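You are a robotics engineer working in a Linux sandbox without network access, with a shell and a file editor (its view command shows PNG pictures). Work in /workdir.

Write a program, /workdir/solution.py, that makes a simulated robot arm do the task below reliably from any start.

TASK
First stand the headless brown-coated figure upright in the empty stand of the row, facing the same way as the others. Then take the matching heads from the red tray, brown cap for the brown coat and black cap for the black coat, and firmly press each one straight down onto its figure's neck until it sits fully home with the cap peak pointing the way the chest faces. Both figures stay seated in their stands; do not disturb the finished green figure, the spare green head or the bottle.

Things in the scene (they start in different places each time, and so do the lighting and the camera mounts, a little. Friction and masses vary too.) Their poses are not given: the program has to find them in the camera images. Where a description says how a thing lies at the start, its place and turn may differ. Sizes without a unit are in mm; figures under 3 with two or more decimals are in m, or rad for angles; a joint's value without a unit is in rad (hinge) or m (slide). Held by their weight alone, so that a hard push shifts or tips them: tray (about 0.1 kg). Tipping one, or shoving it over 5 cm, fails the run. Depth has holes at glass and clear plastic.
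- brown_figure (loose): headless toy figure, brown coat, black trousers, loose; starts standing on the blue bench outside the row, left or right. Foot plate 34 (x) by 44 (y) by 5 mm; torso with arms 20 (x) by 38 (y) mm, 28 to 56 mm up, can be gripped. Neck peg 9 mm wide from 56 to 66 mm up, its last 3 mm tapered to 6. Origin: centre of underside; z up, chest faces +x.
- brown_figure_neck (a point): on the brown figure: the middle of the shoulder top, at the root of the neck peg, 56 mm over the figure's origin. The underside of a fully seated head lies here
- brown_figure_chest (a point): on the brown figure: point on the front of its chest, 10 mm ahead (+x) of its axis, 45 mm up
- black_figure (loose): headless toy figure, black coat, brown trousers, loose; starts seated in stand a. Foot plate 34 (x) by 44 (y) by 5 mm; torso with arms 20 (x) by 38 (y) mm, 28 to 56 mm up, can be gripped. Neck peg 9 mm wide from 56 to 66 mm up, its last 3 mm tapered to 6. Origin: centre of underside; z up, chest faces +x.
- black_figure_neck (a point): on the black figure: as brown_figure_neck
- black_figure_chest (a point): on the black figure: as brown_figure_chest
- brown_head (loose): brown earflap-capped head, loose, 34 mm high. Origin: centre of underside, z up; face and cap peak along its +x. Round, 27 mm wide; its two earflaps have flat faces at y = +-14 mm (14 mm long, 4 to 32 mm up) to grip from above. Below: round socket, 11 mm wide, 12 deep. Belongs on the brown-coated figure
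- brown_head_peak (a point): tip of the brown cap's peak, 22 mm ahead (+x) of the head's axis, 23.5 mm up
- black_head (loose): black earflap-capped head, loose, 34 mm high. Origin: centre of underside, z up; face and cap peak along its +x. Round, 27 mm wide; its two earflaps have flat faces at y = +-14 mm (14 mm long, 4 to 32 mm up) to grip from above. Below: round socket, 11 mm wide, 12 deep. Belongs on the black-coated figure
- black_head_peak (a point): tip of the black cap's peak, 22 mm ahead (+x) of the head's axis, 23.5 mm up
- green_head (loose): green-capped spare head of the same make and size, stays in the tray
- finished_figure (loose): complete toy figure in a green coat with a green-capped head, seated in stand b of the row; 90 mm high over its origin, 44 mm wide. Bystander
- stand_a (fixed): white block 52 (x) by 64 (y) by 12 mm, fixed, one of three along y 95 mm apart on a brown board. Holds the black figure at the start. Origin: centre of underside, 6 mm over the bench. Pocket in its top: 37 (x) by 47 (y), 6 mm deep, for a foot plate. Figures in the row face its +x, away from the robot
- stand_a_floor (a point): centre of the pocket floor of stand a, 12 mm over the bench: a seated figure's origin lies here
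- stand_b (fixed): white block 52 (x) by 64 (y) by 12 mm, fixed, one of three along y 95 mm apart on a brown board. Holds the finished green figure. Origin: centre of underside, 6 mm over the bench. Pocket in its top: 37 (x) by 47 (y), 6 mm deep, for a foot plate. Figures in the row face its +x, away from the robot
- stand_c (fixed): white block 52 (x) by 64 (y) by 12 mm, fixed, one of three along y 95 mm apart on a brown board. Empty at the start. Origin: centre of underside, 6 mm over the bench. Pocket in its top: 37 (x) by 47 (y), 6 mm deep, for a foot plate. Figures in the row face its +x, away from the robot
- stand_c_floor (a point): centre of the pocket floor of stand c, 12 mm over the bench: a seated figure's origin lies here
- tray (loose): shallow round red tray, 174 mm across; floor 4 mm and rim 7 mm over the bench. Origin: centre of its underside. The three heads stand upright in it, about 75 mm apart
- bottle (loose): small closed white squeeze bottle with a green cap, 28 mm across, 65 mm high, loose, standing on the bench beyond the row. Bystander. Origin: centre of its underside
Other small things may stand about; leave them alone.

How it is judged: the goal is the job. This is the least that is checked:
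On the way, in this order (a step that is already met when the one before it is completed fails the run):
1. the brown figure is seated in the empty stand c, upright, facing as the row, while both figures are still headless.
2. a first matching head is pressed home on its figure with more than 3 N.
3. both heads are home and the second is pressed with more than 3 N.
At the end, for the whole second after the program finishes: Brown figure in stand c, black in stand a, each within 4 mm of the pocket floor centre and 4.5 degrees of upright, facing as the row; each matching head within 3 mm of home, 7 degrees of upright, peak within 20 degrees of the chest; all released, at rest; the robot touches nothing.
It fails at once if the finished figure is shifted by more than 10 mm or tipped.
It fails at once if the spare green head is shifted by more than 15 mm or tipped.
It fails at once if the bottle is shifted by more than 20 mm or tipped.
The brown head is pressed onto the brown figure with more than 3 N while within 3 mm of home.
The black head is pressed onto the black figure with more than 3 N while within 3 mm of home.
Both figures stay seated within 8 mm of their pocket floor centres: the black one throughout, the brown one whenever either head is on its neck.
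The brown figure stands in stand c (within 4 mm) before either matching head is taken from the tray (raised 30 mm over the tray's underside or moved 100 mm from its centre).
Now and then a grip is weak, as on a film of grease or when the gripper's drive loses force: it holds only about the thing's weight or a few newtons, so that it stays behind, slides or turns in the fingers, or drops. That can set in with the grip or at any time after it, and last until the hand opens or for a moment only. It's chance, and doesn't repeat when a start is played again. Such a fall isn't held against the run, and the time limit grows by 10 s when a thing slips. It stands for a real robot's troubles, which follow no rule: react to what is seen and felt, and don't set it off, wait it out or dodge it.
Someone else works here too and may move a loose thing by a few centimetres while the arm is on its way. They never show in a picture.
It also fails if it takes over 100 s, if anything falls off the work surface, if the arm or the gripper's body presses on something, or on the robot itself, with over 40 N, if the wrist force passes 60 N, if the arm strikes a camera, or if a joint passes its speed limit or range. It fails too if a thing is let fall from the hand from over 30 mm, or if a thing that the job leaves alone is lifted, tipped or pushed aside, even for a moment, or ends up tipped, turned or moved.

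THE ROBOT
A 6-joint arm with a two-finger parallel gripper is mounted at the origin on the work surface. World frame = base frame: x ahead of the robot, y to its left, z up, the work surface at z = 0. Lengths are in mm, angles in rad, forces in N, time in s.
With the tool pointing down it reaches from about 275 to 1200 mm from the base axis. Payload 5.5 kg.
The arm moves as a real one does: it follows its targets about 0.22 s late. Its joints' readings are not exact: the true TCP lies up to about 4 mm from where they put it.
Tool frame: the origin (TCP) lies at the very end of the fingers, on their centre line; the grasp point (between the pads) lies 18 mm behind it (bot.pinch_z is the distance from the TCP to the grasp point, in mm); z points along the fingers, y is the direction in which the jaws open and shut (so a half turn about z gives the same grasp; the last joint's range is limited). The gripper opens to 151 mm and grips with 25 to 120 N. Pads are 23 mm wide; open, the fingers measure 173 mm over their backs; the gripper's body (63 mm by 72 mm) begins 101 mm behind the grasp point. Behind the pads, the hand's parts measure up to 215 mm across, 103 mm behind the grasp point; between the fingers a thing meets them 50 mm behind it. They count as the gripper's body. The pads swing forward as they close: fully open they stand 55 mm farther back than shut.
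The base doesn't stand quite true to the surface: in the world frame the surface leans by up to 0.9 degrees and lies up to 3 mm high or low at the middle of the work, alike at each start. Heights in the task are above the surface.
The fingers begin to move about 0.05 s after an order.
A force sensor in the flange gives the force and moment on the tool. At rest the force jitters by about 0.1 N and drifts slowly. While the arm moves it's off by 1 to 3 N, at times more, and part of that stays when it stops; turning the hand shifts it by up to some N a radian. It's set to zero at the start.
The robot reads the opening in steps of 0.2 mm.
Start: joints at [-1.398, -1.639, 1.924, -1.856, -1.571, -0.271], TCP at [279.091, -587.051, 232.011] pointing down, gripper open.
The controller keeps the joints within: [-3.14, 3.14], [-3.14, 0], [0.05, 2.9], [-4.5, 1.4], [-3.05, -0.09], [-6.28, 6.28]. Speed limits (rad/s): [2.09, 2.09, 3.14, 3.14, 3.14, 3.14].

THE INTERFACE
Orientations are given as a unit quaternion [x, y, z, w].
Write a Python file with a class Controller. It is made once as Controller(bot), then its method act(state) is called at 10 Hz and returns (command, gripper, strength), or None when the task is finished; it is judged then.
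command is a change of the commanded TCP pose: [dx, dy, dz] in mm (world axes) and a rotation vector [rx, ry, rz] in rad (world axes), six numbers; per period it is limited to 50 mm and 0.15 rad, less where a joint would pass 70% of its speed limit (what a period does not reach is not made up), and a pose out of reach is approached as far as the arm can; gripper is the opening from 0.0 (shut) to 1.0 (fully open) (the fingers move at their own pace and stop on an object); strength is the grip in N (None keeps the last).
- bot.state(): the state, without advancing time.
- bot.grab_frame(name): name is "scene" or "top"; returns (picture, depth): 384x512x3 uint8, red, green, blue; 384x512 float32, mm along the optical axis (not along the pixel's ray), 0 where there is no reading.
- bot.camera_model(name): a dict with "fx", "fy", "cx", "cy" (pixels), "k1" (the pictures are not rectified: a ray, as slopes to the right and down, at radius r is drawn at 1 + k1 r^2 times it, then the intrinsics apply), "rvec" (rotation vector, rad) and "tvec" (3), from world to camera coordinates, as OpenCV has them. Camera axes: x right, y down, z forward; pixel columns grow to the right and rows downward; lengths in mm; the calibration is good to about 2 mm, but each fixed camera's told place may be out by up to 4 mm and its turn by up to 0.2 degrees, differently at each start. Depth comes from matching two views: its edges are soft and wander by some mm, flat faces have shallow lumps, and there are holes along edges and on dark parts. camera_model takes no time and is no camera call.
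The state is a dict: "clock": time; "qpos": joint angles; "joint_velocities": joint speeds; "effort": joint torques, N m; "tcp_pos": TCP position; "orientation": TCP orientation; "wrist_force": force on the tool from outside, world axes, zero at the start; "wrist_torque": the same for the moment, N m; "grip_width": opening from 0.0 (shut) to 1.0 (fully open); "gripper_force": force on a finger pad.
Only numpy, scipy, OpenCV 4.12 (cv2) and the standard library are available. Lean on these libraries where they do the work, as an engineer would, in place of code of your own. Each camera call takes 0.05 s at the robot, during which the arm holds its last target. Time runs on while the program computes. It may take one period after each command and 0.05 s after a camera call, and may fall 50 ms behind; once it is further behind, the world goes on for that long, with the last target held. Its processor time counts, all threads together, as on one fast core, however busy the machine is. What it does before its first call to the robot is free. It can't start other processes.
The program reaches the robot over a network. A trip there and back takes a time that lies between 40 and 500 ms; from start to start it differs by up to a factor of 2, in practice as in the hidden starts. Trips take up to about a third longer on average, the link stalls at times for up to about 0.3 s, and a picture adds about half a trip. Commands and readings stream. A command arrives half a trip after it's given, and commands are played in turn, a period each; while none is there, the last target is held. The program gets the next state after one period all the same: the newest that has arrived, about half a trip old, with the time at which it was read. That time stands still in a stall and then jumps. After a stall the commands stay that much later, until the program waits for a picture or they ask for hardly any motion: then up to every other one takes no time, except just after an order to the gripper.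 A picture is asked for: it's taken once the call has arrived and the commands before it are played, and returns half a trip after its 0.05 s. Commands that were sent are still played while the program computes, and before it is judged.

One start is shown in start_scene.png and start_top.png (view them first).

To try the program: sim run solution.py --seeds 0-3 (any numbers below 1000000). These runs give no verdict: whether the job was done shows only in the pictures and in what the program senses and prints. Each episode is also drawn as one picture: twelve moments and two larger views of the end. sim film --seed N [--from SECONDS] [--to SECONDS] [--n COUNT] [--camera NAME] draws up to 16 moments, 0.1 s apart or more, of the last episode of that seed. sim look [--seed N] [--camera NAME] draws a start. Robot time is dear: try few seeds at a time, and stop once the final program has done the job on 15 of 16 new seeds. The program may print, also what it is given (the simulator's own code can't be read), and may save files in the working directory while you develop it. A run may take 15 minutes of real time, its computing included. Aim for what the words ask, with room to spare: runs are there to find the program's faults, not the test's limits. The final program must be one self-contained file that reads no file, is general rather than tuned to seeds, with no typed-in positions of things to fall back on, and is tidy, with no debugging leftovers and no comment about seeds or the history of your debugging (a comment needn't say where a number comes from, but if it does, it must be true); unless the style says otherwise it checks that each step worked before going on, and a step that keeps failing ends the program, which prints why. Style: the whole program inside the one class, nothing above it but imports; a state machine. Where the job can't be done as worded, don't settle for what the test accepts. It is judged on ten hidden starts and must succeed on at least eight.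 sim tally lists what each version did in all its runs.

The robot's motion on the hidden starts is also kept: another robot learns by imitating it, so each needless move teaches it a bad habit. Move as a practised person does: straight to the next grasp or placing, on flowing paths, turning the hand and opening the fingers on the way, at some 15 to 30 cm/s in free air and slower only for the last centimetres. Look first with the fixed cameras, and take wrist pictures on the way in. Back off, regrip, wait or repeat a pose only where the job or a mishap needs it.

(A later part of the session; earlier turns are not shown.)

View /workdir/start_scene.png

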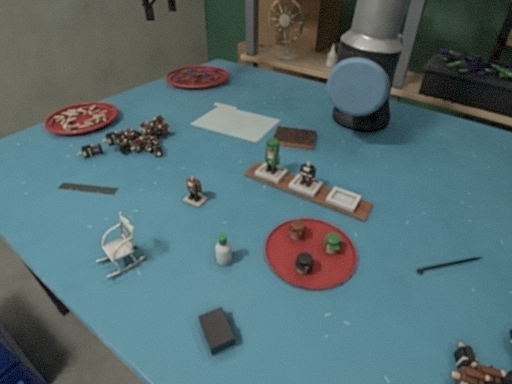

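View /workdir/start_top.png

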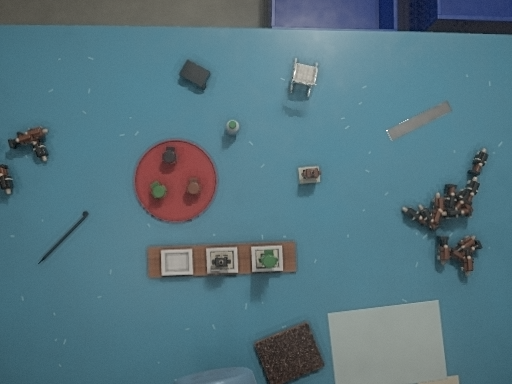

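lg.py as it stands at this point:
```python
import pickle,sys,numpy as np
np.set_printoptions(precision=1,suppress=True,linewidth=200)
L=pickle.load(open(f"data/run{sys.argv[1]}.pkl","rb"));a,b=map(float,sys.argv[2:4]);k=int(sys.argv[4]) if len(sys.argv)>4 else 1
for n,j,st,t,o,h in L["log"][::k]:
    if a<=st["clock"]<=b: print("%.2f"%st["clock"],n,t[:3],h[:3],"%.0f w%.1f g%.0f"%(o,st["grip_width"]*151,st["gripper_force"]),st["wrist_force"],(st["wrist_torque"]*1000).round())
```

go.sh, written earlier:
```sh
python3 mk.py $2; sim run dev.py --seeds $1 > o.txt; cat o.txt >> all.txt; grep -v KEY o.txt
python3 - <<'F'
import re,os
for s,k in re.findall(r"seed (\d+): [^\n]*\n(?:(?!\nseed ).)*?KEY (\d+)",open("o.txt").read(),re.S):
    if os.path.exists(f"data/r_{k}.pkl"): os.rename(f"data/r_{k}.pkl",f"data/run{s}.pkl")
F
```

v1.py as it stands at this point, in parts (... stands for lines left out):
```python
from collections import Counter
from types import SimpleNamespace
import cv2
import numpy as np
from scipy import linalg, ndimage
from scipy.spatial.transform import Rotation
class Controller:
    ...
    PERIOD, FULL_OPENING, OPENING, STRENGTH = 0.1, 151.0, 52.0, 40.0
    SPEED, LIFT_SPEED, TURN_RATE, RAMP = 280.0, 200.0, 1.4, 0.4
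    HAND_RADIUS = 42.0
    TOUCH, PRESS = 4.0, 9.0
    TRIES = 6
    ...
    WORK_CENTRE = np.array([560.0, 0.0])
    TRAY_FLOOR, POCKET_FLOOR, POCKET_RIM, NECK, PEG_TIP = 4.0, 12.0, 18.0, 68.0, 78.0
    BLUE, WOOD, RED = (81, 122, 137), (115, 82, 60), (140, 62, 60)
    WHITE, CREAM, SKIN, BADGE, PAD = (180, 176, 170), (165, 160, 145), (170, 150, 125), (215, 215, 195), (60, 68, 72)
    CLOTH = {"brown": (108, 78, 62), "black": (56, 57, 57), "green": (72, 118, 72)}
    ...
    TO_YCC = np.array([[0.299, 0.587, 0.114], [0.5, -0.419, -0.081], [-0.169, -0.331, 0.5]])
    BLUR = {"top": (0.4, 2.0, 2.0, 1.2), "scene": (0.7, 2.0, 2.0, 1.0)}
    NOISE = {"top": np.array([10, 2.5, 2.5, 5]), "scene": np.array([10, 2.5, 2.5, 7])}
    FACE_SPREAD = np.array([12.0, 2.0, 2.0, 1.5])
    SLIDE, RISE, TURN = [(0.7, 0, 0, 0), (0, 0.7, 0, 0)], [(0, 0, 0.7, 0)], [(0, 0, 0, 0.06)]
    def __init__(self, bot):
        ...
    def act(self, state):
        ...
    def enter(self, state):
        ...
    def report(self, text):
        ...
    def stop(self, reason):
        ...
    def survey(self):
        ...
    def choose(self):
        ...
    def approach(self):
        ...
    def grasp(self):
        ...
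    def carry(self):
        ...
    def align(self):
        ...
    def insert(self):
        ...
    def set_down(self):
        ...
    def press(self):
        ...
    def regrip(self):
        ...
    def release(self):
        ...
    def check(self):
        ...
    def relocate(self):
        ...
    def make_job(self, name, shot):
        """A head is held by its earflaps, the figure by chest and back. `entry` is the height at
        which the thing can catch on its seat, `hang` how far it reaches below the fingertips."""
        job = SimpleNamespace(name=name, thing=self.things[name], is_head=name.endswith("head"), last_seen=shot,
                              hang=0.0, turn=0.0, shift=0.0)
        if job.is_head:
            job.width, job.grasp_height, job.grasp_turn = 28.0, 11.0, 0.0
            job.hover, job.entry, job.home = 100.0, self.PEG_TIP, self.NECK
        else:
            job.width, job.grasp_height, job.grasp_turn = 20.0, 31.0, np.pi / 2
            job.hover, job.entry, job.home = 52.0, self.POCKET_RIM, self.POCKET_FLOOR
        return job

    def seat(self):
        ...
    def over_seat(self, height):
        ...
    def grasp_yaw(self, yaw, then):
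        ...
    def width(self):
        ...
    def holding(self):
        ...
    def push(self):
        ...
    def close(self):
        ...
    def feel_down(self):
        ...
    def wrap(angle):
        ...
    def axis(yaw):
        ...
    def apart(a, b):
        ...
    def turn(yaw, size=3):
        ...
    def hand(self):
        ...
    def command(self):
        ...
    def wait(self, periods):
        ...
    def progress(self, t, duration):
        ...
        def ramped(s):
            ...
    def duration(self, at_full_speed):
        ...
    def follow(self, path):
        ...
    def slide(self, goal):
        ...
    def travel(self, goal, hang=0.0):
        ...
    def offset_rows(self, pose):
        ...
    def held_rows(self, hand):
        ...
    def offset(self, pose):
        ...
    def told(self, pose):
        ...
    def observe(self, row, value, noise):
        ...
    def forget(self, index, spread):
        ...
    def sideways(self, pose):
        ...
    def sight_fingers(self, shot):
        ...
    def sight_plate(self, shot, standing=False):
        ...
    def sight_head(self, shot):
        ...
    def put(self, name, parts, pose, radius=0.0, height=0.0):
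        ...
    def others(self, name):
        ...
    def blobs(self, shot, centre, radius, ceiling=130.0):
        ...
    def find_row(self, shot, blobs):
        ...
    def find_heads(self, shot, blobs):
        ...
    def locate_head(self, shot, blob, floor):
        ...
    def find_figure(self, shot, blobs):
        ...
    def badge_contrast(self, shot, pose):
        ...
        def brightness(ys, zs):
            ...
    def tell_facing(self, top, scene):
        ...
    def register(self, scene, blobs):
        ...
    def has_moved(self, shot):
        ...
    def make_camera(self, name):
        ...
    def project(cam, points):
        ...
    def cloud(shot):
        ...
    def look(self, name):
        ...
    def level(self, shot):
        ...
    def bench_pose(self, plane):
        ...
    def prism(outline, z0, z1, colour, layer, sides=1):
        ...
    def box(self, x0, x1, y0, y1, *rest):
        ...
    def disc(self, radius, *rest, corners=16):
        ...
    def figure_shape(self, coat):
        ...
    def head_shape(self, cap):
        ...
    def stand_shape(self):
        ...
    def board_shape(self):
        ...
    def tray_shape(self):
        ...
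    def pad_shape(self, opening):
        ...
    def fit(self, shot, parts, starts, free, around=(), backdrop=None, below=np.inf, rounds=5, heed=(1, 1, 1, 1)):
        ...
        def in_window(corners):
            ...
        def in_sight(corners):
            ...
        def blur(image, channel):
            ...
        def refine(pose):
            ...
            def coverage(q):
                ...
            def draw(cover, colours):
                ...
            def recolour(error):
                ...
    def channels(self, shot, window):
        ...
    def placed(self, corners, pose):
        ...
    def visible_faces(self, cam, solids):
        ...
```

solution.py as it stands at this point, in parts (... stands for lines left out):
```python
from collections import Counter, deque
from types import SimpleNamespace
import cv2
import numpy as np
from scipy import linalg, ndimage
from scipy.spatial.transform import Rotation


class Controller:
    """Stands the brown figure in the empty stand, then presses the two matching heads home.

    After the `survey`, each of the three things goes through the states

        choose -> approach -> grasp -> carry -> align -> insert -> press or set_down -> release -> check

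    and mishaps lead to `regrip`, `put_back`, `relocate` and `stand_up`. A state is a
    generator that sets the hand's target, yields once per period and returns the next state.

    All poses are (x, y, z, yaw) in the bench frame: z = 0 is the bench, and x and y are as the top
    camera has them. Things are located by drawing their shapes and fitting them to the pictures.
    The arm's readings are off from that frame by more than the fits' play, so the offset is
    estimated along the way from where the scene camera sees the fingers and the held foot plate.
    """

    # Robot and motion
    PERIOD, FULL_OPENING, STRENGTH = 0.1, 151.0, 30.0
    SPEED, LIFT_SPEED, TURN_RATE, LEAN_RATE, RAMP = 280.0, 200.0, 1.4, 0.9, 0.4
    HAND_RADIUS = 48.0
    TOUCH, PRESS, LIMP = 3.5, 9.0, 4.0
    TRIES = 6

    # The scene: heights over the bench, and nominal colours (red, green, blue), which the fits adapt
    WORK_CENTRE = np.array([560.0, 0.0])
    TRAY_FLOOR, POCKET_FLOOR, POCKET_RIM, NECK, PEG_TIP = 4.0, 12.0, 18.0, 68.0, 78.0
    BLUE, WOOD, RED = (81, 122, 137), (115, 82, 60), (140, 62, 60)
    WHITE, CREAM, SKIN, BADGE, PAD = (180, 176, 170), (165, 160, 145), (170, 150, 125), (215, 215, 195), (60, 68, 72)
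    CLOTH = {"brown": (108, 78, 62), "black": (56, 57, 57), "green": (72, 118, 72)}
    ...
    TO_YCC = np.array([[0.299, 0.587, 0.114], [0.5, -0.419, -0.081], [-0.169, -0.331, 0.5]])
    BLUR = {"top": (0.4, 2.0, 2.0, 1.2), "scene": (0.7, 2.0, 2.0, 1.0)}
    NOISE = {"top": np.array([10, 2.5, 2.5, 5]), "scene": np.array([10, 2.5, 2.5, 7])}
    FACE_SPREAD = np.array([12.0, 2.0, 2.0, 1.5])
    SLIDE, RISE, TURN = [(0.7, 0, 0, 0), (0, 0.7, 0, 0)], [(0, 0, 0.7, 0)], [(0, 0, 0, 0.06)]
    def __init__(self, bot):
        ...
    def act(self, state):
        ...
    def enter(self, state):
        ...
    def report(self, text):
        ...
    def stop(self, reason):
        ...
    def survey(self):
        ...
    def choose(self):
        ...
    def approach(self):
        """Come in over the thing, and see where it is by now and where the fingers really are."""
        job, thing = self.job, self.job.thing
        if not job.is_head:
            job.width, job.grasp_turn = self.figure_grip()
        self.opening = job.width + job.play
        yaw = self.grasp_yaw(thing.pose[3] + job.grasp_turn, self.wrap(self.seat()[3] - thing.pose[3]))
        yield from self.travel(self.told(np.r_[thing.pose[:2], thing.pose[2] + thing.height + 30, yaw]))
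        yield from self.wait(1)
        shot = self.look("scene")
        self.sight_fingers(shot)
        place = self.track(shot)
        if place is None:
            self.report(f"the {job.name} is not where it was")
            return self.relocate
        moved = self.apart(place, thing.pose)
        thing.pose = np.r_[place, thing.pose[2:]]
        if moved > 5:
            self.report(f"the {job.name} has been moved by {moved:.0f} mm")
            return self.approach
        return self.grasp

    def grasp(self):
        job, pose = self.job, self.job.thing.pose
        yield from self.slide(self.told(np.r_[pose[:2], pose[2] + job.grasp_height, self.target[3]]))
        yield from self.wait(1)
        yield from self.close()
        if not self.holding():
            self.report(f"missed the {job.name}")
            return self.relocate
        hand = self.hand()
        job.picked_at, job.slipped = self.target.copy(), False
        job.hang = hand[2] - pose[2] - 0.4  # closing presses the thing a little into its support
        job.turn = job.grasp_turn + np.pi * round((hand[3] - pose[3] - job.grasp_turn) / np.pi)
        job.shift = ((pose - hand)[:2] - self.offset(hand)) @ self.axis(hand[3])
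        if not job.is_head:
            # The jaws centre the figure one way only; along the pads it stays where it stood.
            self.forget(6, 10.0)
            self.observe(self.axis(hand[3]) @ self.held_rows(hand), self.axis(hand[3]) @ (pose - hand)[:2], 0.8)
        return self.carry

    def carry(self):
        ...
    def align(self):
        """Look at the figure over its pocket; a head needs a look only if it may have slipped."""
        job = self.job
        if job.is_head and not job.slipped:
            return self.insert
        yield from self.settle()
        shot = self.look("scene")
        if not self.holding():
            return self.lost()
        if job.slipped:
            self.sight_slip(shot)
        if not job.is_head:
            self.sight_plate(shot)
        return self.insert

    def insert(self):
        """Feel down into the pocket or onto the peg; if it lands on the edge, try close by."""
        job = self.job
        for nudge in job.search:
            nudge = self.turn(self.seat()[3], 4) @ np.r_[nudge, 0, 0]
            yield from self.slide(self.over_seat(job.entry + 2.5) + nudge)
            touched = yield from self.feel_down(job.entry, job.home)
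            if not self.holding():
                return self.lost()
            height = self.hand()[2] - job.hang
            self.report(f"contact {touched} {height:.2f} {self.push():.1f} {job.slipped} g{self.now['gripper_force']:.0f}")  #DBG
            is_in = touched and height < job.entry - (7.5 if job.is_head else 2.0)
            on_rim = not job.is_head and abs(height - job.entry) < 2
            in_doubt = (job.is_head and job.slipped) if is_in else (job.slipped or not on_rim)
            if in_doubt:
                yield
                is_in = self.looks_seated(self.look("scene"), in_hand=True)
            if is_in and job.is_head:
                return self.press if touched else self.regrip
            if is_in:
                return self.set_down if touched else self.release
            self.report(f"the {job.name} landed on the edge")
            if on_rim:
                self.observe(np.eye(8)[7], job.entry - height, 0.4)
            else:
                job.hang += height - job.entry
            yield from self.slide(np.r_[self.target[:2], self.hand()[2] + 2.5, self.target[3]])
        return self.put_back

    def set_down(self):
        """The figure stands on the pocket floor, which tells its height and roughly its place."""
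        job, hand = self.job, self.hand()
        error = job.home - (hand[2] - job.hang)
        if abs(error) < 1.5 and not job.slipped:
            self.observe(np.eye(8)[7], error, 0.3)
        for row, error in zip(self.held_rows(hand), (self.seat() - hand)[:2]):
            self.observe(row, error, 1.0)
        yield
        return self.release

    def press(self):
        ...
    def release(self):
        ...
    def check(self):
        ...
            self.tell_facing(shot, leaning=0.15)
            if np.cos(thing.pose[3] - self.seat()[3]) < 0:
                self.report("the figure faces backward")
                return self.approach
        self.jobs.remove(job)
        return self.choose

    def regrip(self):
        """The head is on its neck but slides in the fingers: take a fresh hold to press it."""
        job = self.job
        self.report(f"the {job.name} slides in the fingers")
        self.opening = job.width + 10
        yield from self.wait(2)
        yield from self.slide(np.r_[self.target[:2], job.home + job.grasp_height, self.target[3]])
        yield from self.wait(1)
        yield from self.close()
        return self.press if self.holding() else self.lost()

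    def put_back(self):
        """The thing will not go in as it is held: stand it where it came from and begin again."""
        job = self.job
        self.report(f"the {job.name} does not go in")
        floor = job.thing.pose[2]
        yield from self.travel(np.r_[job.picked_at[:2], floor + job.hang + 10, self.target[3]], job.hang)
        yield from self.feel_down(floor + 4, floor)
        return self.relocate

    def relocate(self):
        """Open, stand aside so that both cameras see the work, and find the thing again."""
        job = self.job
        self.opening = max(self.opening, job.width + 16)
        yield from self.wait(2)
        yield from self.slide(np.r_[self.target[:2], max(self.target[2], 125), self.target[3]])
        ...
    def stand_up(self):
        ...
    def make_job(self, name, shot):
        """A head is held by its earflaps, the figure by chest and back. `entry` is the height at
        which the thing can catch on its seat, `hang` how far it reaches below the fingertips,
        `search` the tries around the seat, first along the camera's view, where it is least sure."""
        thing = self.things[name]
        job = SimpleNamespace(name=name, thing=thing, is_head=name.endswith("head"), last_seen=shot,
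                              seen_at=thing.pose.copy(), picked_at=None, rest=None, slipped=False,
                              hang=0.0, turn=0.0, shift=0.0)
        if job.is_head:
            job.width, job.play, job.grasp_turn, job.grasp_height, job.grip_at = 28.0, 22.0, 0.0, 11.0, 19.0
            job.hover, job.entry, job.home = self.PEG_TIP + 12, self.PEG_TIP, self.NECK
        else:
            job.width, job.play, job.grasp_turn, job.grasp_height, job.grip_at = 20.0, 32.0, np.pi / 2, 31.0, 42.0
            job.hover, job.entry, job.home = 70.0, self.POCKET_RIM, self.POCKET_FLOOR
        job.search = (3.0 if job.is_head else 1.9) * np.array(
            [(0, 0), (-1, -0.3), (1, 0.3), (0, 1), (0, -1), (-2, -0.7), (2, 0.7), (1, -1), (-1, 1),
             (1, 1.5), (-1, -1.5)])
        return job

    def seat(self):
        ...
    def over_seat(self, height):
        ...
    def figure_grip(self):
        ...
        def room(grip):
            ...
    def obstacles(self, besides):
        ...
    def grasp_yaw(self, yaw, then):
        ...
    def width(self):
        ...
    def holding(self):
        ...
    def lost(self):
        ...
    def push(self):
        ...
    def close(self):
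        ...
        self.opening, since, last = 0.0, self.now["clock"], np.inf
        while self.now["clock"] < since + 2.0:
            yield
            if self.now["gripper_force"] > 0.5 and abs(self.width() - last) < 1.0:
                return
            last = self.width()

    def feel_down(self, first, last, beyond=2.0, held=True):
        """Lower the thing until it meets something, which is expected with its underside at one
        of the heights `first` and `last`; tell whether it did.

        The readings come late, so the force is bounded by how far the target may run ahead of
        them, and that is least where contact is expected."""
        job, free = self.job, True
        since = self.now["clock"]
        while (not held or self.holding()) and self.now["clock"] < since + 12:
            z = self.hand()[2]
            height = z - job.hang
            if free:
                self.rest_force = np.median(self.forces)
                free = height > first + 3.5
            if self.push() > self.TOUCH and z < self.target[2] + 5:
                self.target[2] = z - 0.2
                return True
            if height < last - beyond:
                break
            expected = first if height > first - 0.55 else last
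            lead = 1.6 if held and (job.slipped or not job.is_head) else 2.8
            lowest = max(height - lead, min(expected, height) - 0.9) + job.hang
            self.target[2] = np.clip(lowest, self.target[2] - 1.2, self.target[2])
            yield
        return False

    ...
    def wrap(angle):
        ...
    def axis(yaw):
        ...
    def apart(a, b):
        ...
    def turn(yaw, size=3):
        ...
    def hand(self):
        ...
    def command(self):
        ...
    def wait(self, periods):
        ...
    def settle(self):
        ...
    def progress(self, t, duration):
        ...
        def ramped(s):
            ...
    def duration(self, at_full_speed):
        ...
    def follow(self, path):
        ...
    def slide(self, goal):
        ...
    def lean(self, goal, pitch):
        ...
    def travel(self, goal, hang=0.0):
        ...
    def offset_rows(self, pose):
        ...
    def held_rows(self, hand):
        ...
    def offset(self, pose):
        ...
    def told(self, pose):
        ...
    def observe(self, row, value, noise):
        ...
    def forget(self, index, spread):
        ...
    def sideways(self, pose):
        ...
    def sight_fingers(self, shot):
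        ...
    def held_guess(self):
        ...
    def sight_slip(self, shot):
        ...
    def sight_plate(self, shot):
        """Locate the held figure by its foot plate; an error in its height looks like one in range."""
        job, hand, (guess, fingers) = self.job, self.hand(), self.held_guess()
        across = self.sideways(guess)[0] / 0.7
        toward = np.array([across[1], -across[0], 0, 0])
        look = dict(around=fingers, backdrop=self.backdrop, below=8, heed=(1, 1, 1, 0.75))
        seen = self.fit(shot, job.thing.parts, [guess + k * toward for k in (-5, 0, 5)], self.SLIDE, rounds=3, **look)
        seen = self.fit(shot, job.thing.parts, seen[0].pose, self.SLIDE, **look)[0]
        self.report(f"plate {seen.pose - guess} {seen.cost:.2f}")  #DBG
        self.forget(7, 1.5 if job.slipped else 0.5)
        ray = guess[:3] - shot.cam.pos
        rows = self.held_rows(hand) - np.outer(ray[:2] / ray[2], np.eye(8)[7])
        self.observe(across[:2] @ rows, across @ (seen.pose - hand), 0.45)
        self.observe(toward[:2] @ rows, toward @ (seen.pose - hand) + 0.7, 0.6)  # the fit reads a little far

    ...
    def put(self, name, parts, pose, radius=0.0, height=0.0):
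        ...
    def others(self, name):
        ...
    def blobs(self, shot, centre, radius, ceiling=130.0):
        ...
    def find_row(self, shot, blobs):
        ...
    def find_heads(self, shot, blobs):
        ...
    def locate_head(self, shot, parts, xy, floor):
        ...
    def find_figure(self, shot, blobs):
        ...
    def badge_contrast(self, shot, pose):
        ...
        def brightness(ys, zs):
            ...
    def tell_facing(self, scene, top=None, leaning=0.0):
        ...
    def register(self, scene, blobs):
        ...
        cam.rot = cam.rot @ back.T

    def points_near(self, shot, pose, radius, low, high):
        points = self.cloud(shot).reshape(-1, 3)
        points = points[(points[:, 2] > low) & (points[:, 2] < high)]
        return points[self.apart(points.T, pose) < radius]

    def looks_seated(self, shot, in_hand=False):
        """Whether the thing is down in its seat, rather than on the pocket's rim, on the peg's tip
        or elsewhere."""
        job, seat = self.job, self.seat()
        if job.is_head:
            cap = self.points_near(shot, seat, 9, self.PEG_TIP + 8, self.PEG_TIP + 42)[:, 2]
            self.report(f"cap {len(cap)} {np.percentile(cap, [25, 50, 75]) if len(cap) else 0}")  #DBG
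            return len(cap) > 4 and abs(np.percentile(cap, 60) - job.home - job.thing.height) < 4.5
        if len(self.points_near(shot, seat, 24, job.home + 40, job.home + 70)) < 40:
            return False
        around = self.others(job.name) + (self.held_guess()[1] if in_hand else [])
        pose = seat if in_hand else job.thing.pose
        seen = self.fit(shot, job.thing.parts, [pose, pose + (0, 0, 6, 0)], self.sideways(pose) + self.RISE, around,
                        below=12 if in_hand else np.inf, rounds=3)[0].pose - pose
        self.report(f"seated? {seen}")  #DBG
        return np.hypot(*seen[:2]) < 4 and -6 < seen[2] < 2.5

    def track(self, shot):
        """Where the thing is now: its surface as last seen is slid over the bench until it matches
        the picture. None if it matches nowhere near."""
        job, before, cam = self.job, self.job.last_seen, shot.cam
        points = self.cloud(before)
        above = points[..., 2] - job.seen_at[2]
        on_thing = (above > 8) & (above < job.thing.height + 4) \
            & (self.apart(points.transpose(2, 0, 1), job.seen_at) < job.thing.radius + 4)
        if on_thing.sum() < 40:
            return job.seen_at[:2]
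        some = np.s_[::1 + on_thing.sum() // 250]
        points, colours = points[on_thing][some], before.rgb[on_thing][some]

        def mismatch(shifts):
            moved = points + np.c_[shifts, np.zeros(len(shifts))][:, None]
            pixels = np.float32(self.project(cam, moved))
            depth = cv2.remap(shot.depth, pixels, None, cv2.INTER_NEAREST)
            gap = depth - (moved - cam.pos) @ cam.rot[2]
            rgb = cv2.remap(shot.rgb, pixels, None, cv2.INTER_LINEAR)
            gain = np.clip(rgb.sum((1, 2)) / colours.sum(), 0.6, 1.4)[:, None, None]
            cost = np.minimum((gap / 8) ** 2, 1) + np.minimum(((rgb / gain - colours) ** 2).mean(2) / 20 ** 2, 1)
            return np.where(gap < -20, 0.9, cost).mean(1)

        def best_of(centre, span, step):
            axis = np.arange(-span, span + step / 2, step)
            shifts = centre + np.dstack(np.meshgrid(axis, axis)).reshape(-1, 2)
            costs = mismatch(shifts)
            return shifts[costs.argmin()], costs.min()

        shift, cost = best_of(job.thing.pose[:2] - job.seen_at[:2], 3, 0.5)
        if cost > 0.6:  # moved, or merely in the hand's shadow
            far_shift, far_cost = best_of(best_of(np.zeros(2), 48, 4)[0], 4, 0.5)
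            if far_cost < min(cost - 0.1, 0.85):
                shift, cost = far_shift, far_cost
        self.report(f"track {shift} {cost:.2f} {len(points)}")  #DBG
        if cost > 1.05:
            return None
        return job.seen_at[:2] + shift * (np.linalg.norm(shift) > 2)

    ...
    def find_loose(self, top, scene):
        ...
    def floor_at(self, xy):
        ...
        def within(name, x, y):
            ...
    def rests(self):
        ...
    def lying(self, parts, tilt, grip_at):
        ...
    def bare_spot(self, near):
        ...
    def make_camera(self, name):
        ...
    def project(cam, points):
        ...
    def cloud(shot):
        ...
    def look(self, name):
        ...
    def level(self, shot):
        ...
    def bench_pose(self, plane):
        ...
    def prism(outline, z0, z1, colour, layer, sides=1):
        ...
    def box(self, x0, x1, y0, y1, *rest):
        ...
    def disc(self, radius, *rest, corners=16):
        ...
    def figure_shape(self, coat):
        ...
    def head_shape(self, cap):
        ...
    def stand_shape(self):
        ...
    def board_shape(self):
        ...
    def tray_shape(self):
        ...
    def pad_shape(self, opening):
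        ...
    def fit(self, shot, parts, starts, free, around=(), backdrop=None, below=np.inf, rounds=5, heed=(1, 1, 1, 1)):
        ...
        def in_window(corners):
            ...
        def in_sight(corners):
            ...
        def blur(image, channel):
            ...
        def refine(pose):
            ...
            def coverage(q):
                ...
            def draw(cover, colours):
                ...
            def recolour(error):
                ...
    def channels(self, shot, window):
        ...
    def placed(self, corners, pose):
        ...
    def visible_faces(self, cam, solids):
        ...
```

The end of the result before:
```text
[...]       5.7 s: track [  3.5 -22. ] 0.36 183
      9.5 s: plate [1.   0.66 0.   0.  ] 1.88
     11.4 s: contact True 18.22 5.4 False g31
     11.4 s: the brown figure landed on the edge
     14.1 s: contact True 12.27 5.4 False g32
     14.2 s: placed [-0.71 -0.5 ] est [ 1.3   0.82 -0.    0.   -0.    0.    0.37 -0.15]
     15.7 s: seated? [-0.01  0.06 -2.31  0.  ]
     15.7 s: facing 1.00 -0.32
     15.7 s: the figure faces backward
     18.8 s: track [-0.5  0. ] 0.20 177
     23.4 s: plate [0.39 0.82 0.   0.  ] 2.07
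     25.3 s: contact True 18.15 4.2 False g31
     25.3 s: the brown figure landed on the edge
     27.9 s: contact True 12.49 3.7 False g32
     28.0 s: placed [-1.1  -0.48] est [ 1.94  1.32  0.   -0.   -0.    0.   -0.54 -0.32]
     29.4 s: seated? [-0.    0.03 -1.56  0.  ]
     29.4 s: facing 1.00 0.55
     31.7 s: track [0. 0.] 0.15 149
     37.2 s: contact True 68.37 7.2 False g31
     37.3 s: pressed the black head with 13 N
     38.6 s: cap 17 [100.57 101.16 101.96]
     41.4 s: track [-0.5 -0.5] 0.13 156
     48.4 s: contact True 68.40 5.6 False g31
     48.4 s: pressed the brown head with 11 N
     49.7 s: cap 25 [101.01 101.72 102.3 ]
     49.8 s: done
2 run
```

```bash
cd /workdir && python3 lg.py 34 6 22 2; sim film --seed 34 --from 9 --to 33 --n 12
```

```text
6.01 grasp [688.7 157.6  31. ] [688.7 157.5  44.3] 52 w52.0 g0 [ 1.5  1.2 -0.5] [26. 13. 21.]
6.21 grasp [688.7 157.6  31. ] [688.5 157.5  33.5] 0 w52.0 g0 [-0.1  1.6  0.3] [30. 10. 19.]
6.41 grasp [688.7 157.6  31. ] [688.6 157.6  31.3] 0 w25.7 g0 [ 0.5  0.8 -0.1] [26.  6. 17.]
6.61 carry [688.7 157.6  32.1] [689.1 157.5  31.4] 0 w18.5 g32 [-0.3  0.8  6.1] [-45. 387.  21.]
6.81 carry [688.7 157.6  52.4] [688.8 157.6  31.2] 0 w19.4 g12 [0.6 0.6 0.1] [ 40. -47.  15.]
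7.01 carry [686.2 156.5  87.3] [688.4 157.6  35.6] 0 w19.4 g12 [ 1.   0.8 -2.2] [42. 32. 28.]
7.21 carry [656.1 143.8 100.9] [688.4 157.5  58.1] 0 w19.4 g12 [ 1.1  0.4 -2.6] [ 57. -21.  17.]
7.41 carry [605.2 122.3 101. ] [681.  154.   86.7] 0 w19.4 g12 [1.1 2.  1.3] [ 143. -255.   25.]
7.61 carry [553.8 100.6 101. ] [648.3 139.9  99.1] 0 w19.4 g12 [0.7 1.  0.2] [  87. -116.   20.]
7.81 carry [502.3  78.9 101. ] [600.2 119.4 101.5] 0 w19.4 g12 [-1.7 -0.1 -0.2] [49. -1. 34.]
8.01 carry [455.1  59.  101. ] [549.2  97.7 102. ] 0 w19.4 g12 [ 0.8  1.1 -1. ] [42. 11. 23.]
8.21 carry [438.3  51.9 101. ] [498.   76.  102.2] 0 w19.4 g12 [ 0.  -1.3 -0.7] [-5. 87. 16.]
8.41 align [438.1  51.8 101. ] [457.1  59.2 101.7] 0 w19.4 g12 [-2.   0.6  0. ] [-67. 284.  13.]
8.61 align [438.1  51.8 101. ] [441.4  53.1 101.2] 0 w19.4 g12 [-1.4  0.2 -0.7] [ -4. 117.  10.]
9.07 insert [437.5  52.2  96.5] [438.1  51.8 101. ] 0 w19.4 g12 [ 0.   0.8 -1. ] [38. 21. 21.]
9.28 insert [436.1  52.9  76.3] [438.1  51.9 100.4] 0 w19.4 g12 [0.4 1.  0.2] [30.  4. 32.]
9.47 insert [436.1  52.9  56. ] [437.4  52.3  92.7] 0 w19.4 g12 [ 1.2 -0.   0.6] [40. 17. 19.]
9.68 insert [436.1  52.9  51.5] [436.5  52.7  73.6] 0 w19.4 g12 [1.3 1.2 0.7] [37.  5. 13.]
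9.88 insert [436.1  52.9  51.5] [436.   52.9  57.4] 0 w19.4 g12 [-0.3  0.8 -1.2] [40. 36. 22.]
10.07 insert [436.1  52.9  50.8] [436.   52.9  52.4] 0 w19.4 g12 [ 0.6  0.8 -1.1] [35. 22. 15.]
10.28 insert [436.1  52.9  50. ] [436.   52.9  51.6] 0 w19.4 g12 [ 0.7  0.5 -0.5] [42. 13.  9.]
10.47 insert [436.1  52.9  49.1] [436.   52.9  50.7] 0 w19.4 g12 [ 0.1  0.3 -1.1] [33. 21. 10.]
10.68 insert [436.1  52.9  48.2] [436.   52.9  49.8] 0 w19.4 g12 [ 0.3  0.7 -0.4] [39.  6. 14.]
10.88 insert [436.1  52.9  48.1] [436.   52.9  49. ] 0 w19.4 g12 [ 0.3  0.5 -0.4] [34. 14. 18.]
11.07 insert [436.1  52.9  46.7] [436.   52.9  48.3] 0 w19.4 g12 [ 0.2  0.6 -0.1] [44. 11. 20.]
11.28 insert [436.1  52.9  46.2] [436.   52.9  47.8] 0 w19.4 g12 [-0.3  1.  -0.5] [41. 24.  9.]
11.47 insert [436.1  52.9  45.2] [436.   52.9  46.8] 0 w19.4 g12 [ 0.3  0.6 -0.1] [34.  7. 14.]
11.68 insert [436.1  52.9  44.4] [436.   52.9  46. ] 0 w19.4 g12 [-0.1  0.3 -0.5] [31. 15. -3.]
11.88 insert [436.1  52.9  43.5] [436.   52.9  45.1] 0 w19.4 g12 [ 0.4  0.1 -1. ] [36. 17. 12.]
12.07 insert [436.1  52.9  42.6] [436.   52.9  44.2] 0 w19.4 g12 [ 0.7  0.7 -0.4] [37.  3. 21.]
12.28 insert [436.1  52.9  42.1] [436.   52.9  43.4] 0 w19.4 g12 [ 0.1  0.3 -0.6] [32. 23.  6.]
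12.47 insert [436.1  52.9  41.7] [436.1  52.9  42.6] 0 w19.4 g12 [-0.1  0.2  1.2] [ 28. 165.  15.]
12.68 insert [436.1  52.9  41.3] [436.1  52.9  42.2] 0 w19.4 g12 [-0.3  0.3  1.1] [ 38. 178.   6.]
12.88 insert [436.1  52.9  40.8] [436.1  52.9  41.7] 0 w19.4 g12 [-0.3  0.3  1. ] [ 28. 168.  -3.]
13.07 insert [436.1  52.9  40.4] [436.1  52.9  41.3] 0 w19.4 g12 [0.1 0.3 1.1] [ 36. 175.   6.]
13.27 insert [436.1  52.9  40.2] [436.1  52.9  40.9] 0 w19.4 g12 [-0.1  0.8  1. ] [ 47. 162.  10.]
13.63 insert [436.1  52.9  42.9] [436.1  52.9  40.3] 0 w19.4 g12 [0.3 0.6 1.1] [ 34. 153.   9.]
13.83 insert [434.2  52.3  43.4] [436.   52.9  40.9] 0 w19.4 g12 [ 0.3  0.3 -0.9] [39. 30. 15.]
14.03 insert [434.2  52.3  41. ] [435.1  52.6  42.6] 0 w19.4 g12 [-0.4  0.9 -1.7] [39. 55.  9.]
14.23 insert [434.2  52.3  41. ] [434.5  52.3  42.6] 0 w19.4 g12 [ 1.5 -0.1 -0.5] [  60. -524.   32.]
14.43 insert [434.2  52.3  40. ] [434.5  52.2  41.5] 0 w19.4 g12 [ 2.2  0.4 -0.9] [  69. -752.   51.]
14.63 insert [434.2  52.3  39.9] [434.5  52.2  40.8] 0 w19.4 g12 [ 2.3  0.4 -0.4] [  56. -745.   57.]
14.77 insert [434.2  52.3  39.5] [434.5  52.2  40.4] 0 w19.4 g12 [1.7 0.5 0.7] [ 134. -655.   54.]
15.03 insert [434.2  52.3  38.4] [434.5  52.2  40. ] 0 w19.4 g12 [2.1 0.3 1.1] [  45. -574.   52.]
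15.21 insert [434.2  52.3  37.9] [434.5  52.2  39.5] 0 w19.4 g12 [2.1 0.  1.2] [  49. -572.   45.]
15.21 insert [434.2  52.3  37.9] [434.5  52.2  39.5] 0 w19.4 g12 [2.1 0.  1.2] [  49. -572.   45.]
15.63 insert [434.2  52.3  36.8] [434.5  52.2  38.4] 0 w19.6 g12 [2.1 0.6 1. ] [  51. -592.   64.]
15.83 insert [434.2  52.3  36.4] [434.6  52.2  38. ] 0 w19.6 g12 [1.8 0.6 1.4] [  49. -563.   57.]
16.03 insert [434.2  52.3  35.6] [434.5  52.2  37.2] 0 w19.6 g12 [1.4 0.4 1.1] [  39. -634.   60.]
16.23 insert [434.2  52.3  35.2] [434.6  52.2  36.8] 0 w19.6 g12 [1.9 0.5 1.2] [  44. -609.   52.]
16.43 insert [434.2  52.3  34.5] [434.5  52.2  36.1] 0 w19.6 g12 [1.5 0.6 1. ] [  43. -625.   43.]
16.63 insert [434.2  52.3  34. ] [434.6  52.2  35.5] 0 w19.6 g12 [1.5 0.3 1.1] [  51. -627.   52.]
16.83 insert [434.2  52.3  34. ] [434.6  52.2  34.9] 0 w19.6 g12 [2.  0.4 0.8] [  53. -645.   58.]
17.03 insert [434.2  52.3  33.5] [434.6  52.2  34.4] 0 w19.6 g12 [2.1 0.5 0.9] [  54. -666.   57.]
17.23 insert [434.2  52.3  33.3] [434.6  52.2  34.2] 0 w19.6 g12 [2.2 0.4 1.1] [  50. -654.   64.]
17.40 insert [434.2  52.3  33. ] [434.6  52.2  33.9] 0 w19.6 g12 [1.7 0.6 1.3] [  54. -657.   64.]
17.63 insert [434.2  52.3  32.7] [434.6  52.2  33.6] 0 w19.6 g12 [1.6 0.6 1.2] [  46. -665.   53.]
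17.83 insert [434.2  52.3  32.5] [434.6  52.2  33.4] 0 w19.6 g12 [1.6 0.6 1.1] [  40. -661.   64.]
18.03 insert [434.2  52.3  32.2] [434.6  52.2  33.1] 0 w19.6 g12 [1.6 0.7 1.1] [  48. -665.   55.]
18.23 insert [434.2  52.3  32.1] [434.6  52.2  32.8] 0 w19.6 g12 [2.1 0.8 1.3] [  52. -686.   61.]
18.68 insert [434.2  52.3  34.9] [434.6  52.2  32.3] 0 w19.6 g12 [1.7 0.2 1.7] [  56. -690.   48.]
18.88 insert [438.   53.5  35.2] [434.4  52.2  33. ] 0 w19.6 g11 [ 1.4  0.3 -1.1] [   2. -847.   69.]
19.07 insert [438.   53.5  34.1] [435.4  52.7  34.5] 0 w19.6 g11 [ 0.5  0.4 -1.3] [39. 53.  2.]
19.27 insert [438.   53.5  33.3] [437.4  53.3  35. ] 0 w19.6 g11 [-0.1  0.5 -0.4] [ 11. 275.  17.]
19.48 insert [438.   53.5  32.2] [437.6  53.5  33.8] 0 w19.6 g11 [-1.9  1.1  0.2] [145. 823.  34.]
19.68 insert [438.   53.5  31.9] [437.7  53.6  33. ] 0 w19.6 g12 [-2.8  0.4  0.7] [  22. 1108.   19.]
19.88 insert [438.   53.5  30.5] [437.7  53.6  32.1] 0 w19.6 g12 [-2.5  0.5  0.8] [  16. 1070.   32.]
20.07 insert [438.   53.5  30. ] [437.7  53.6  31.6] 0 w19.6 g12 [-3.   0.1  1.2] [  15. 1139.   26.]
20.27 insert [438.   53.5  30.8] [437.9  53.5  31. ] 0 w19.1 g33 [-15.3   3.1  26.3] [1011. 6074.   77.]
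20.63 insert [438.   53.5  33.4] [438.   53.4  31. ] 0 w19.1 g33 [-14.8   2.7  23.7] [ 753. 5861.  178.]
20.83 insert [434.9  54.4  35. ] [437.6  53.6  31.3] 0 w19.1 g30 [-1.6 -0.  -1.3] [ 12. 690.  17.]
21.02 insert [434.9  54.4  34.1] [437.   53.8  33.1] 0 w19.1 g30 [ 0.7  0.6 -1.1] [37.  4. 16.]
21.23 insert [434.9  54.4  32.9] [435.3  54.3  34.7] 0 w19.1 g30 [ 0.5  0.1 -1.3] [43. 36.  6.]
21.43 insert [434.9  54.4  32.2] [435.   54.3  33.8] 0 w19.1 g30 [ 0.5 -0.2 -0.7] [-187. -150.   24.]
21.63 insert [434.9  54.4  31.9] [435.   54.3  33. ] 0 w19.1 g30 [ 0.9 -0.  -0.9] [-222. -186.   38.]
21.83 insert [434.9  54.4  30.7] [434.9  54.3  32.3] 0 w19.1 g30 [ 0.8  0.1 -0.7] [-249. -223.   45.]
picture: /workdir/pics/part_3_34.png
```

View /workdir/pics/part_3_34.png

```bash
cd /workdir && python3 - <<'E'
import pickle,numpy as np,cv2
L=pickle.load(open("data/run34.pkl","rb"))
S=[s for s in L["shots"] if s[0] in("insert","check") and s[1]=="brown figure"]
f=[x for x in L["fits"] if x[0]=="insert"][0]
p=(np.array([438,52,30])-f[4])@f[3].T; m=L["models"]["scene"]
u,v=int(p[0]/p[2]*m["fx"]+m["cx"]),int(p[1]/p[2]*m["fy"]+m["cy"])
T=[cv2.resize(s[3][v-35:v+25,u-30:u+30],None,fx=6,fy=6,interpolation=cv2.INTER_CUBIC) for s in S[:2]+S[-3:]]
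cv2.imwrite("a.png",np.hstack(T)[...,::-1])
E
```

View /workdir/a.png

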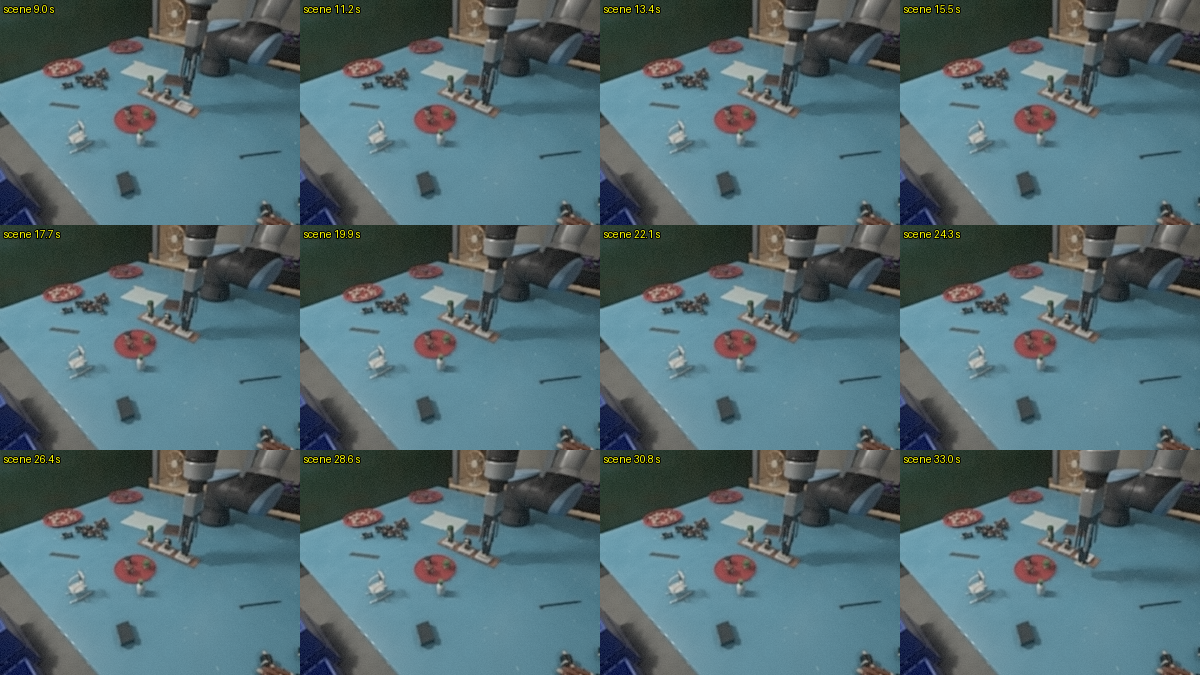

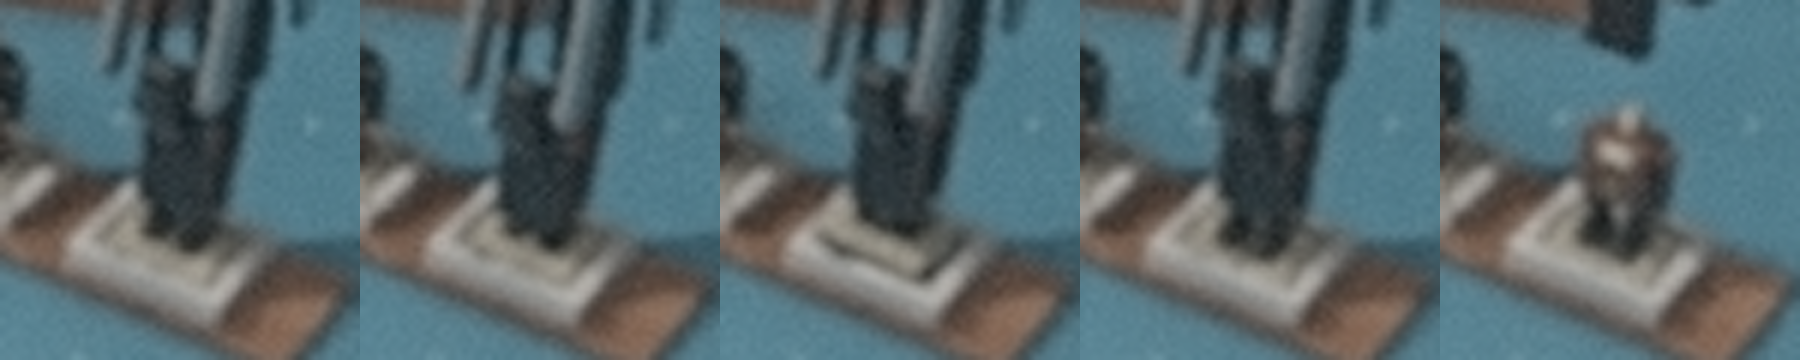

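```bash
cd /workdir && python3 - <<'E'
exec(open("ed.py").read())
between("        if job.slipped:\n            self.sight_slip(shot)","    def set_down(self):",
'''        if job.slipped:
            self.sight_slip(shot)
        if job.is_head:
            return self.mount
        self.sight_plate(shot)
        job.slipped = False
        return self.insert

    def insert(self):
        """Feel the figure down into its pocket; if it lands on the rim, try close by."""
        job = self.job
        for nudge in self.SEARCH:
            touched, height = yield from self.try_seat(1.9 * nudge)
            if not self.holding():
                return self.lost()
            self.report(f"contact {touched} {height:.2f} {self.push():.1f} {job.slipped} g{self.now['gripper_force']:.0f}")  #DBG
            if touched and height < job.entry - 2.5:
                return self.set_down
            if not touched or job.slipped or height > job.entry + 2:
                return self.regrip
            self.report("the figure landed on the rim")
            self.observe(np.eye(8)[7], job.entry - height, 0.4)
            yield from self.ease_off()
        return self.put_back

    def mount(self):
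        """Feel the head down over its peg; if it lands on the tip, try close by."""
        job = self.job
        for nudge in self.SEARCH:
            touched, height = yield from self.try_seat(3.0 * nudge)
            if not self.holding():
                return self.lost()
            self.report(f"contact {touched} {height:.2f} {self.push():.1f} {job.slipped} g{self.now['gripper_force']:.0f}")  #DBG
            if touched and height < job.home + 2.5 and not job.slipped:
                return self.press
            yield
            if self.looks_seated(self.look("scene")):
                return self.press if touched else self.regrip
            self.report(f"the {job.name} landed on the peg's tip")
            job.hang += height - job.entry
            yield from self.ease_off()
        return self.put_back

''')
rep('''        if not job.is_head:
            self.tell_facing(shot, leaning=0.15)''','''        if not job.is_head:
            self.tell_facing(shot, leaning=0.15)''')
rep('''        if job.is_head and not job.slipped:
            return self.insert''','''        if job.is_head and not job.slipped:
            return self.mount''')
between("    def regrip(self):","    def put_back(self):",
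'''    def regrip(self):
        """The thing is down but slides in the fingers, so take a fresh hold. A head can then be
        pressed; the figure is lifted for another look, as it may have stood on the rim."""
        job = self.job
        self.report(f"the {job.name} slides in the fingers")
        rests_at = job.home if job.is_head else job.entry
        self.opening = job.width + (10 if job.is_head else 4)
        yield from self.wait(2)
        yield from self.slide(np.r_[self.target[:2], rests_at + job.grasp_height, self.target[3]])
        yield from self.wait(1)
        yield from self.close()
        if not self.holding():
            return self.lost()
        if job.is_head:
            return self.press
        job.hang, job.slipped = job.grasp_height, True
        self.covariance[6, 6] += 3.0 ** 2
        yield from self.slide(np.r_[self.target[:2], job.hover + job.hang, self.target[3]])
        return self.align

''')
rep('''        which the thing can catch on its seat, `hang` how far it reaches below the fingertips,
        `search` the tries around the seat, first along the camera's view, where it is least sure."""''','''        which the thing can catch on its seat, `hang` how far it reaches below the fingertips."""''')
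between("        job.search = (3.0","        return job\n","")
rep('''    TOUCH, PRESS, LIMP = 3.5, 9.0, 4.0
    TRIES = 6
''','''    TOUCH, DRAG, PRESS, LIMP = 3.5, 1.0, 9.0, 4.0
    TRIES = 6
    # Tries around a seat, first along the scene camera's view, in which places are least sure
    SEARCH = np.array([(0, 0), (-1, -0.3), (1, 0.3), (0, 1), (0, -1), (-2, -0.7), (2, 0.7), (1, -1), (-1, 1)])
''')
rep('''    def feel_down(self, first''','''    def try_seat(self, nudge):
        """Bring the thing down `nudge` beside its seat; tell whether it touched, and at what height."""
        job = self.job
        yield from self.slide(self.over_seat(job.entry + 2.5) + self.turn(self.seat()[3], 4) @ np.r_[nudge, 0, 0])
        touched = yield from self.feel_down(job.entry, job.home)
        return touched, self.hand()[2] - job.hang

    def ease_off(self):
        yield from self.slide(np.r_[self.target[:2], self.hand()[2] + 2.5, self.target[3]])

    def feel_down(self, first''')
rep('''        them, and that is least where contact is expected."""''','''        them, and that is least where contact is expected. In a weak grip the figure slides before
        the force builds up, so a small but lasting force counts too."""''')
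rep('''            if self.push() > self.TOUCH and z < self.target[2] + 5:''','''            drags = held and not job.is_head and min(list(self.forces)[-3:]) > self.rest_force + self.DRAG
            if (self.push() > self.TOUCH or drags) and z < self.target[2] + 5:''')
rep("def looks_seated(self, shot, in_hand=False):","def looks_seated(self, shot):")
between("        around = self.others(job.name) + (self.held_guess()[1] if in_hand","        self.report(f\"seated?",
'''        pose = job.thing.pose
        seen = self.fit(shot, job.thing.parts, [pose, pose + (0, 0, 6, 0)], self.sideways(pose) + self.RISE,
                        self.others(job.name), rounds=3)[0].pose - pose
''')
rep("toward @ (seen.pose - hand) + 0.7, 0.6)","toward @ (seen.pose - hand) + 1.3, 0.6)")
rep('''        choose -> approach -> grasp -> carry -> align -> insert -> press or set_down -> release -> check
''','''        figure:  choose -> approach -> grasp -> carry -> align -> insert -> set_down -> release -> check
        heads:   choose -> approach -> grasp -> carry -> align -> mount  -> press    -> release -> check
''')
save()
E
cat > hook6.py <<'E'

Dev=Controller
class Controller(Dev):
    once=False
    def try_seat(s,nudge):
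        if not s.once:
            s.once=True
            r=yield from Base.try_seat(s,nudge+[(3,0),(0,3),(-3,0),(0,0)][s.key%4]); s.job.slipped=True; print("case",s.key%4)
            return (r[0] and s.key%4!=3),r[1]
        return (yield from Base.try_seat(s,nudge))
    def choose(s):
        if s.once: s.jobs=[]
        return (yield from Base.choose(s))
E
bash go.sh 34 hook1.py | grep -v "obs\|register\|printed\|drawn\|fingers \["; bash go.sh 36-39 hook6.py | grep -v "obs\|register\|printed\|drawn\|fingers \[\|track"
```

```text
seed 34: ran (17.8 s, 0.72 s of it while the program computed)
  peaks (forces smoothed over 0.04 s; joint_speed as a share of its limit): {'wrist_N': 19.3, 'joint_speed': 0.41}
      0.3 s: facing -0.68 -0.40
      5.0 s: track [0. 0.] 0.12 228
      9.7 s: plate [ 1.7  -1.42  0.    0.  ] 1.47
     13.1 s: contact True 12.17 8.0 False g32
     13.6 s: placed [0.19 0.02] est [ 2.49 -1.89 -0.   -0.    0.    0.   -0.29 -0.25]
    truth [-0.85  0.21  0.    0.04] offset [ 1.62 -2.13] pred [ 2.6  -2.37] lag [ 0.32  0.15 -0.03  0.  ]
1 run
seed 36: ran (19.12 s, 0.93 s of it while the program computed)
  peaks (forces smoothed over 0.04 s; joint_speed as a share of its limit): {'wrist_N': 20.75, 'joint_speed': 0.33}
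      0.4 s: facing -0.85 -0.40
      8.7 s: plate [-1.83  3.28  0.    0.  ] 1.94
    case 0
     10.7 s: contact True 18.33 7.1 True g32
     10.7 s: the brown figure slides in the fingers
     13.0 s: slip [ 0.95 -0.28 -1.51  0.  ]
     13.0 s: plate [2.6  1.03 0.   0.  ] 1.87
     16.1 s: contact True 14.96 10.2 True g37
     16.2 s: placed [ 0.49 -0.1 ] est [ 2.52 -1.47  0.   -0.   -0.    0.    1.45 -2.41]
     17.6 s: seated? [ 0.15 -0.34  0.43  0.  ]
     17.6 s: facing 0.91 0.55
     17.7 s: done
seed 37: ran (18.34 s, 0.92 s of it while the program computed)
  peaks (forces smoothed over 0.04 s; joint_speed as a share of its limit): {'wrist_N': 10.87, 'joint_speed': 0.41}
      0.3 s: facing -0.27 -0.46
      7.8 s: plate [ 3.06 -1.51  0.    0.  ] 1.21
    case 0
      9.7 s: contact True 18.05 5.0 True g31
      9.7 s: the brown figure slides in the fingers
     11.7 s: slip [ 0.31 -0.04 -2.32  0.  ]
     11.7 s: plate [3.13 1.29 0.   0.  ] 1.72
     13.4 s: contact True 19.20 1.2 False g29
     13.4 s: the figure landed on the rim
     15.4 s: contact True 14.72 4.1 False g29
     15.5 s: placed [-1.1  -0.15] est [ 7.34  2.06 -0.    0.   -0.    0.   -5.52 -1.46]
     16.9 s: seated? [ 0.31 -0.63 -1.87  0.  ]
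     16.9 s: facing 0.92 0.55
     17.0 s: done
seed 38: ran (25.17 s, 1.07 s of it while the program computed)
  peaks (forces smoothed over 0.04 s; joint_speed as a share of its limit): {'wrist_N': 14.44, 'joint_speed': 0.29}; upsets: ['brown_figure was moved 34 mm at 3.8 s']
      0.3 s: facing -0.97 0.40
      5.0 s: the brown figure has been moved by 34 mm
      9.4 s: plate [4.2  0.49 0.   0.  ] 1.40
    case 1
     11.5 s: contact True 17.98 3.9 True g31
     11.5 s: the brown figure slides in the fingers
     13.6 s: slip [ 0.18 -1.81 -2.72  0.  ]
     13.6 s: plate [4.41 1.89 0.   0.  ] 2.58
     15.7 s: contact True 18.03 4.2 False g30
     15.7 s: the figure landed on the rim
     16.7 s: contact True 20.87 3.1 False g31
     16.7 s: the brown figure slides in the fingers
     18.9 s: slip [-1.   -1.85 -5.21  0.  ]
     18.9 s: plate [-1.63 -1.16  0.    0.  ] 1.69
     22.2 s: contact True 13.04 6.3 False g31
     22.3 s: placed [-0.19 -0.52] est [ 7.32  2.19 -0.   -0.    0.    0.   -0.62 -0.67]
     23.7 s: seated? [ 0.09 -0.21 -0.82  0.  ]
     23.7 s: facing 0.93 0.55
     23.8 s: done
seed 39: ran (23.75 s, 0.89 s of it while the program computed)
  peaks (forces smoothed over 0.04 s; joint_speed as a share of its limit): {'wrist_N': 25.4, 'joint_speed': 0.41}
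      0.4 s: facing -0.47 0.47
      5.7 s: the grip on the brown figure is limp
     11.2 s: plate [0.01 0.39 0.   0.  ] 1.58
    case 2
     13.0 s: contact True 18.53 5.2 True g32
     13.0 s: the brown figure slides in the fingers
     15.3 s: slip [0.1  2.   0.94 0.  ]
     15.3 s: plate [-1.87  0.73  0.    0.  ] 1.62
     17.1 s: contact True 19.13 4.3 False g30
     17.1 s: the figure landed on the rim
     18.2 s: contact True 18.83 5.8 False g31
     18.2 s: the figure landed on the rim
     20.8 s: contact True 13.30 7.7 False g31
     20.9 s: placed [ 1.84 -0.19] est [ 1.9  -2.48  0.    0.   -0.    0.   -2.   -0.96]
     22.3 s: seated? [ 0.22 -0.24  0.24  0.  ]
     22.3 s: facing 0.71 0.55
     22.4 s: done
4 run
```

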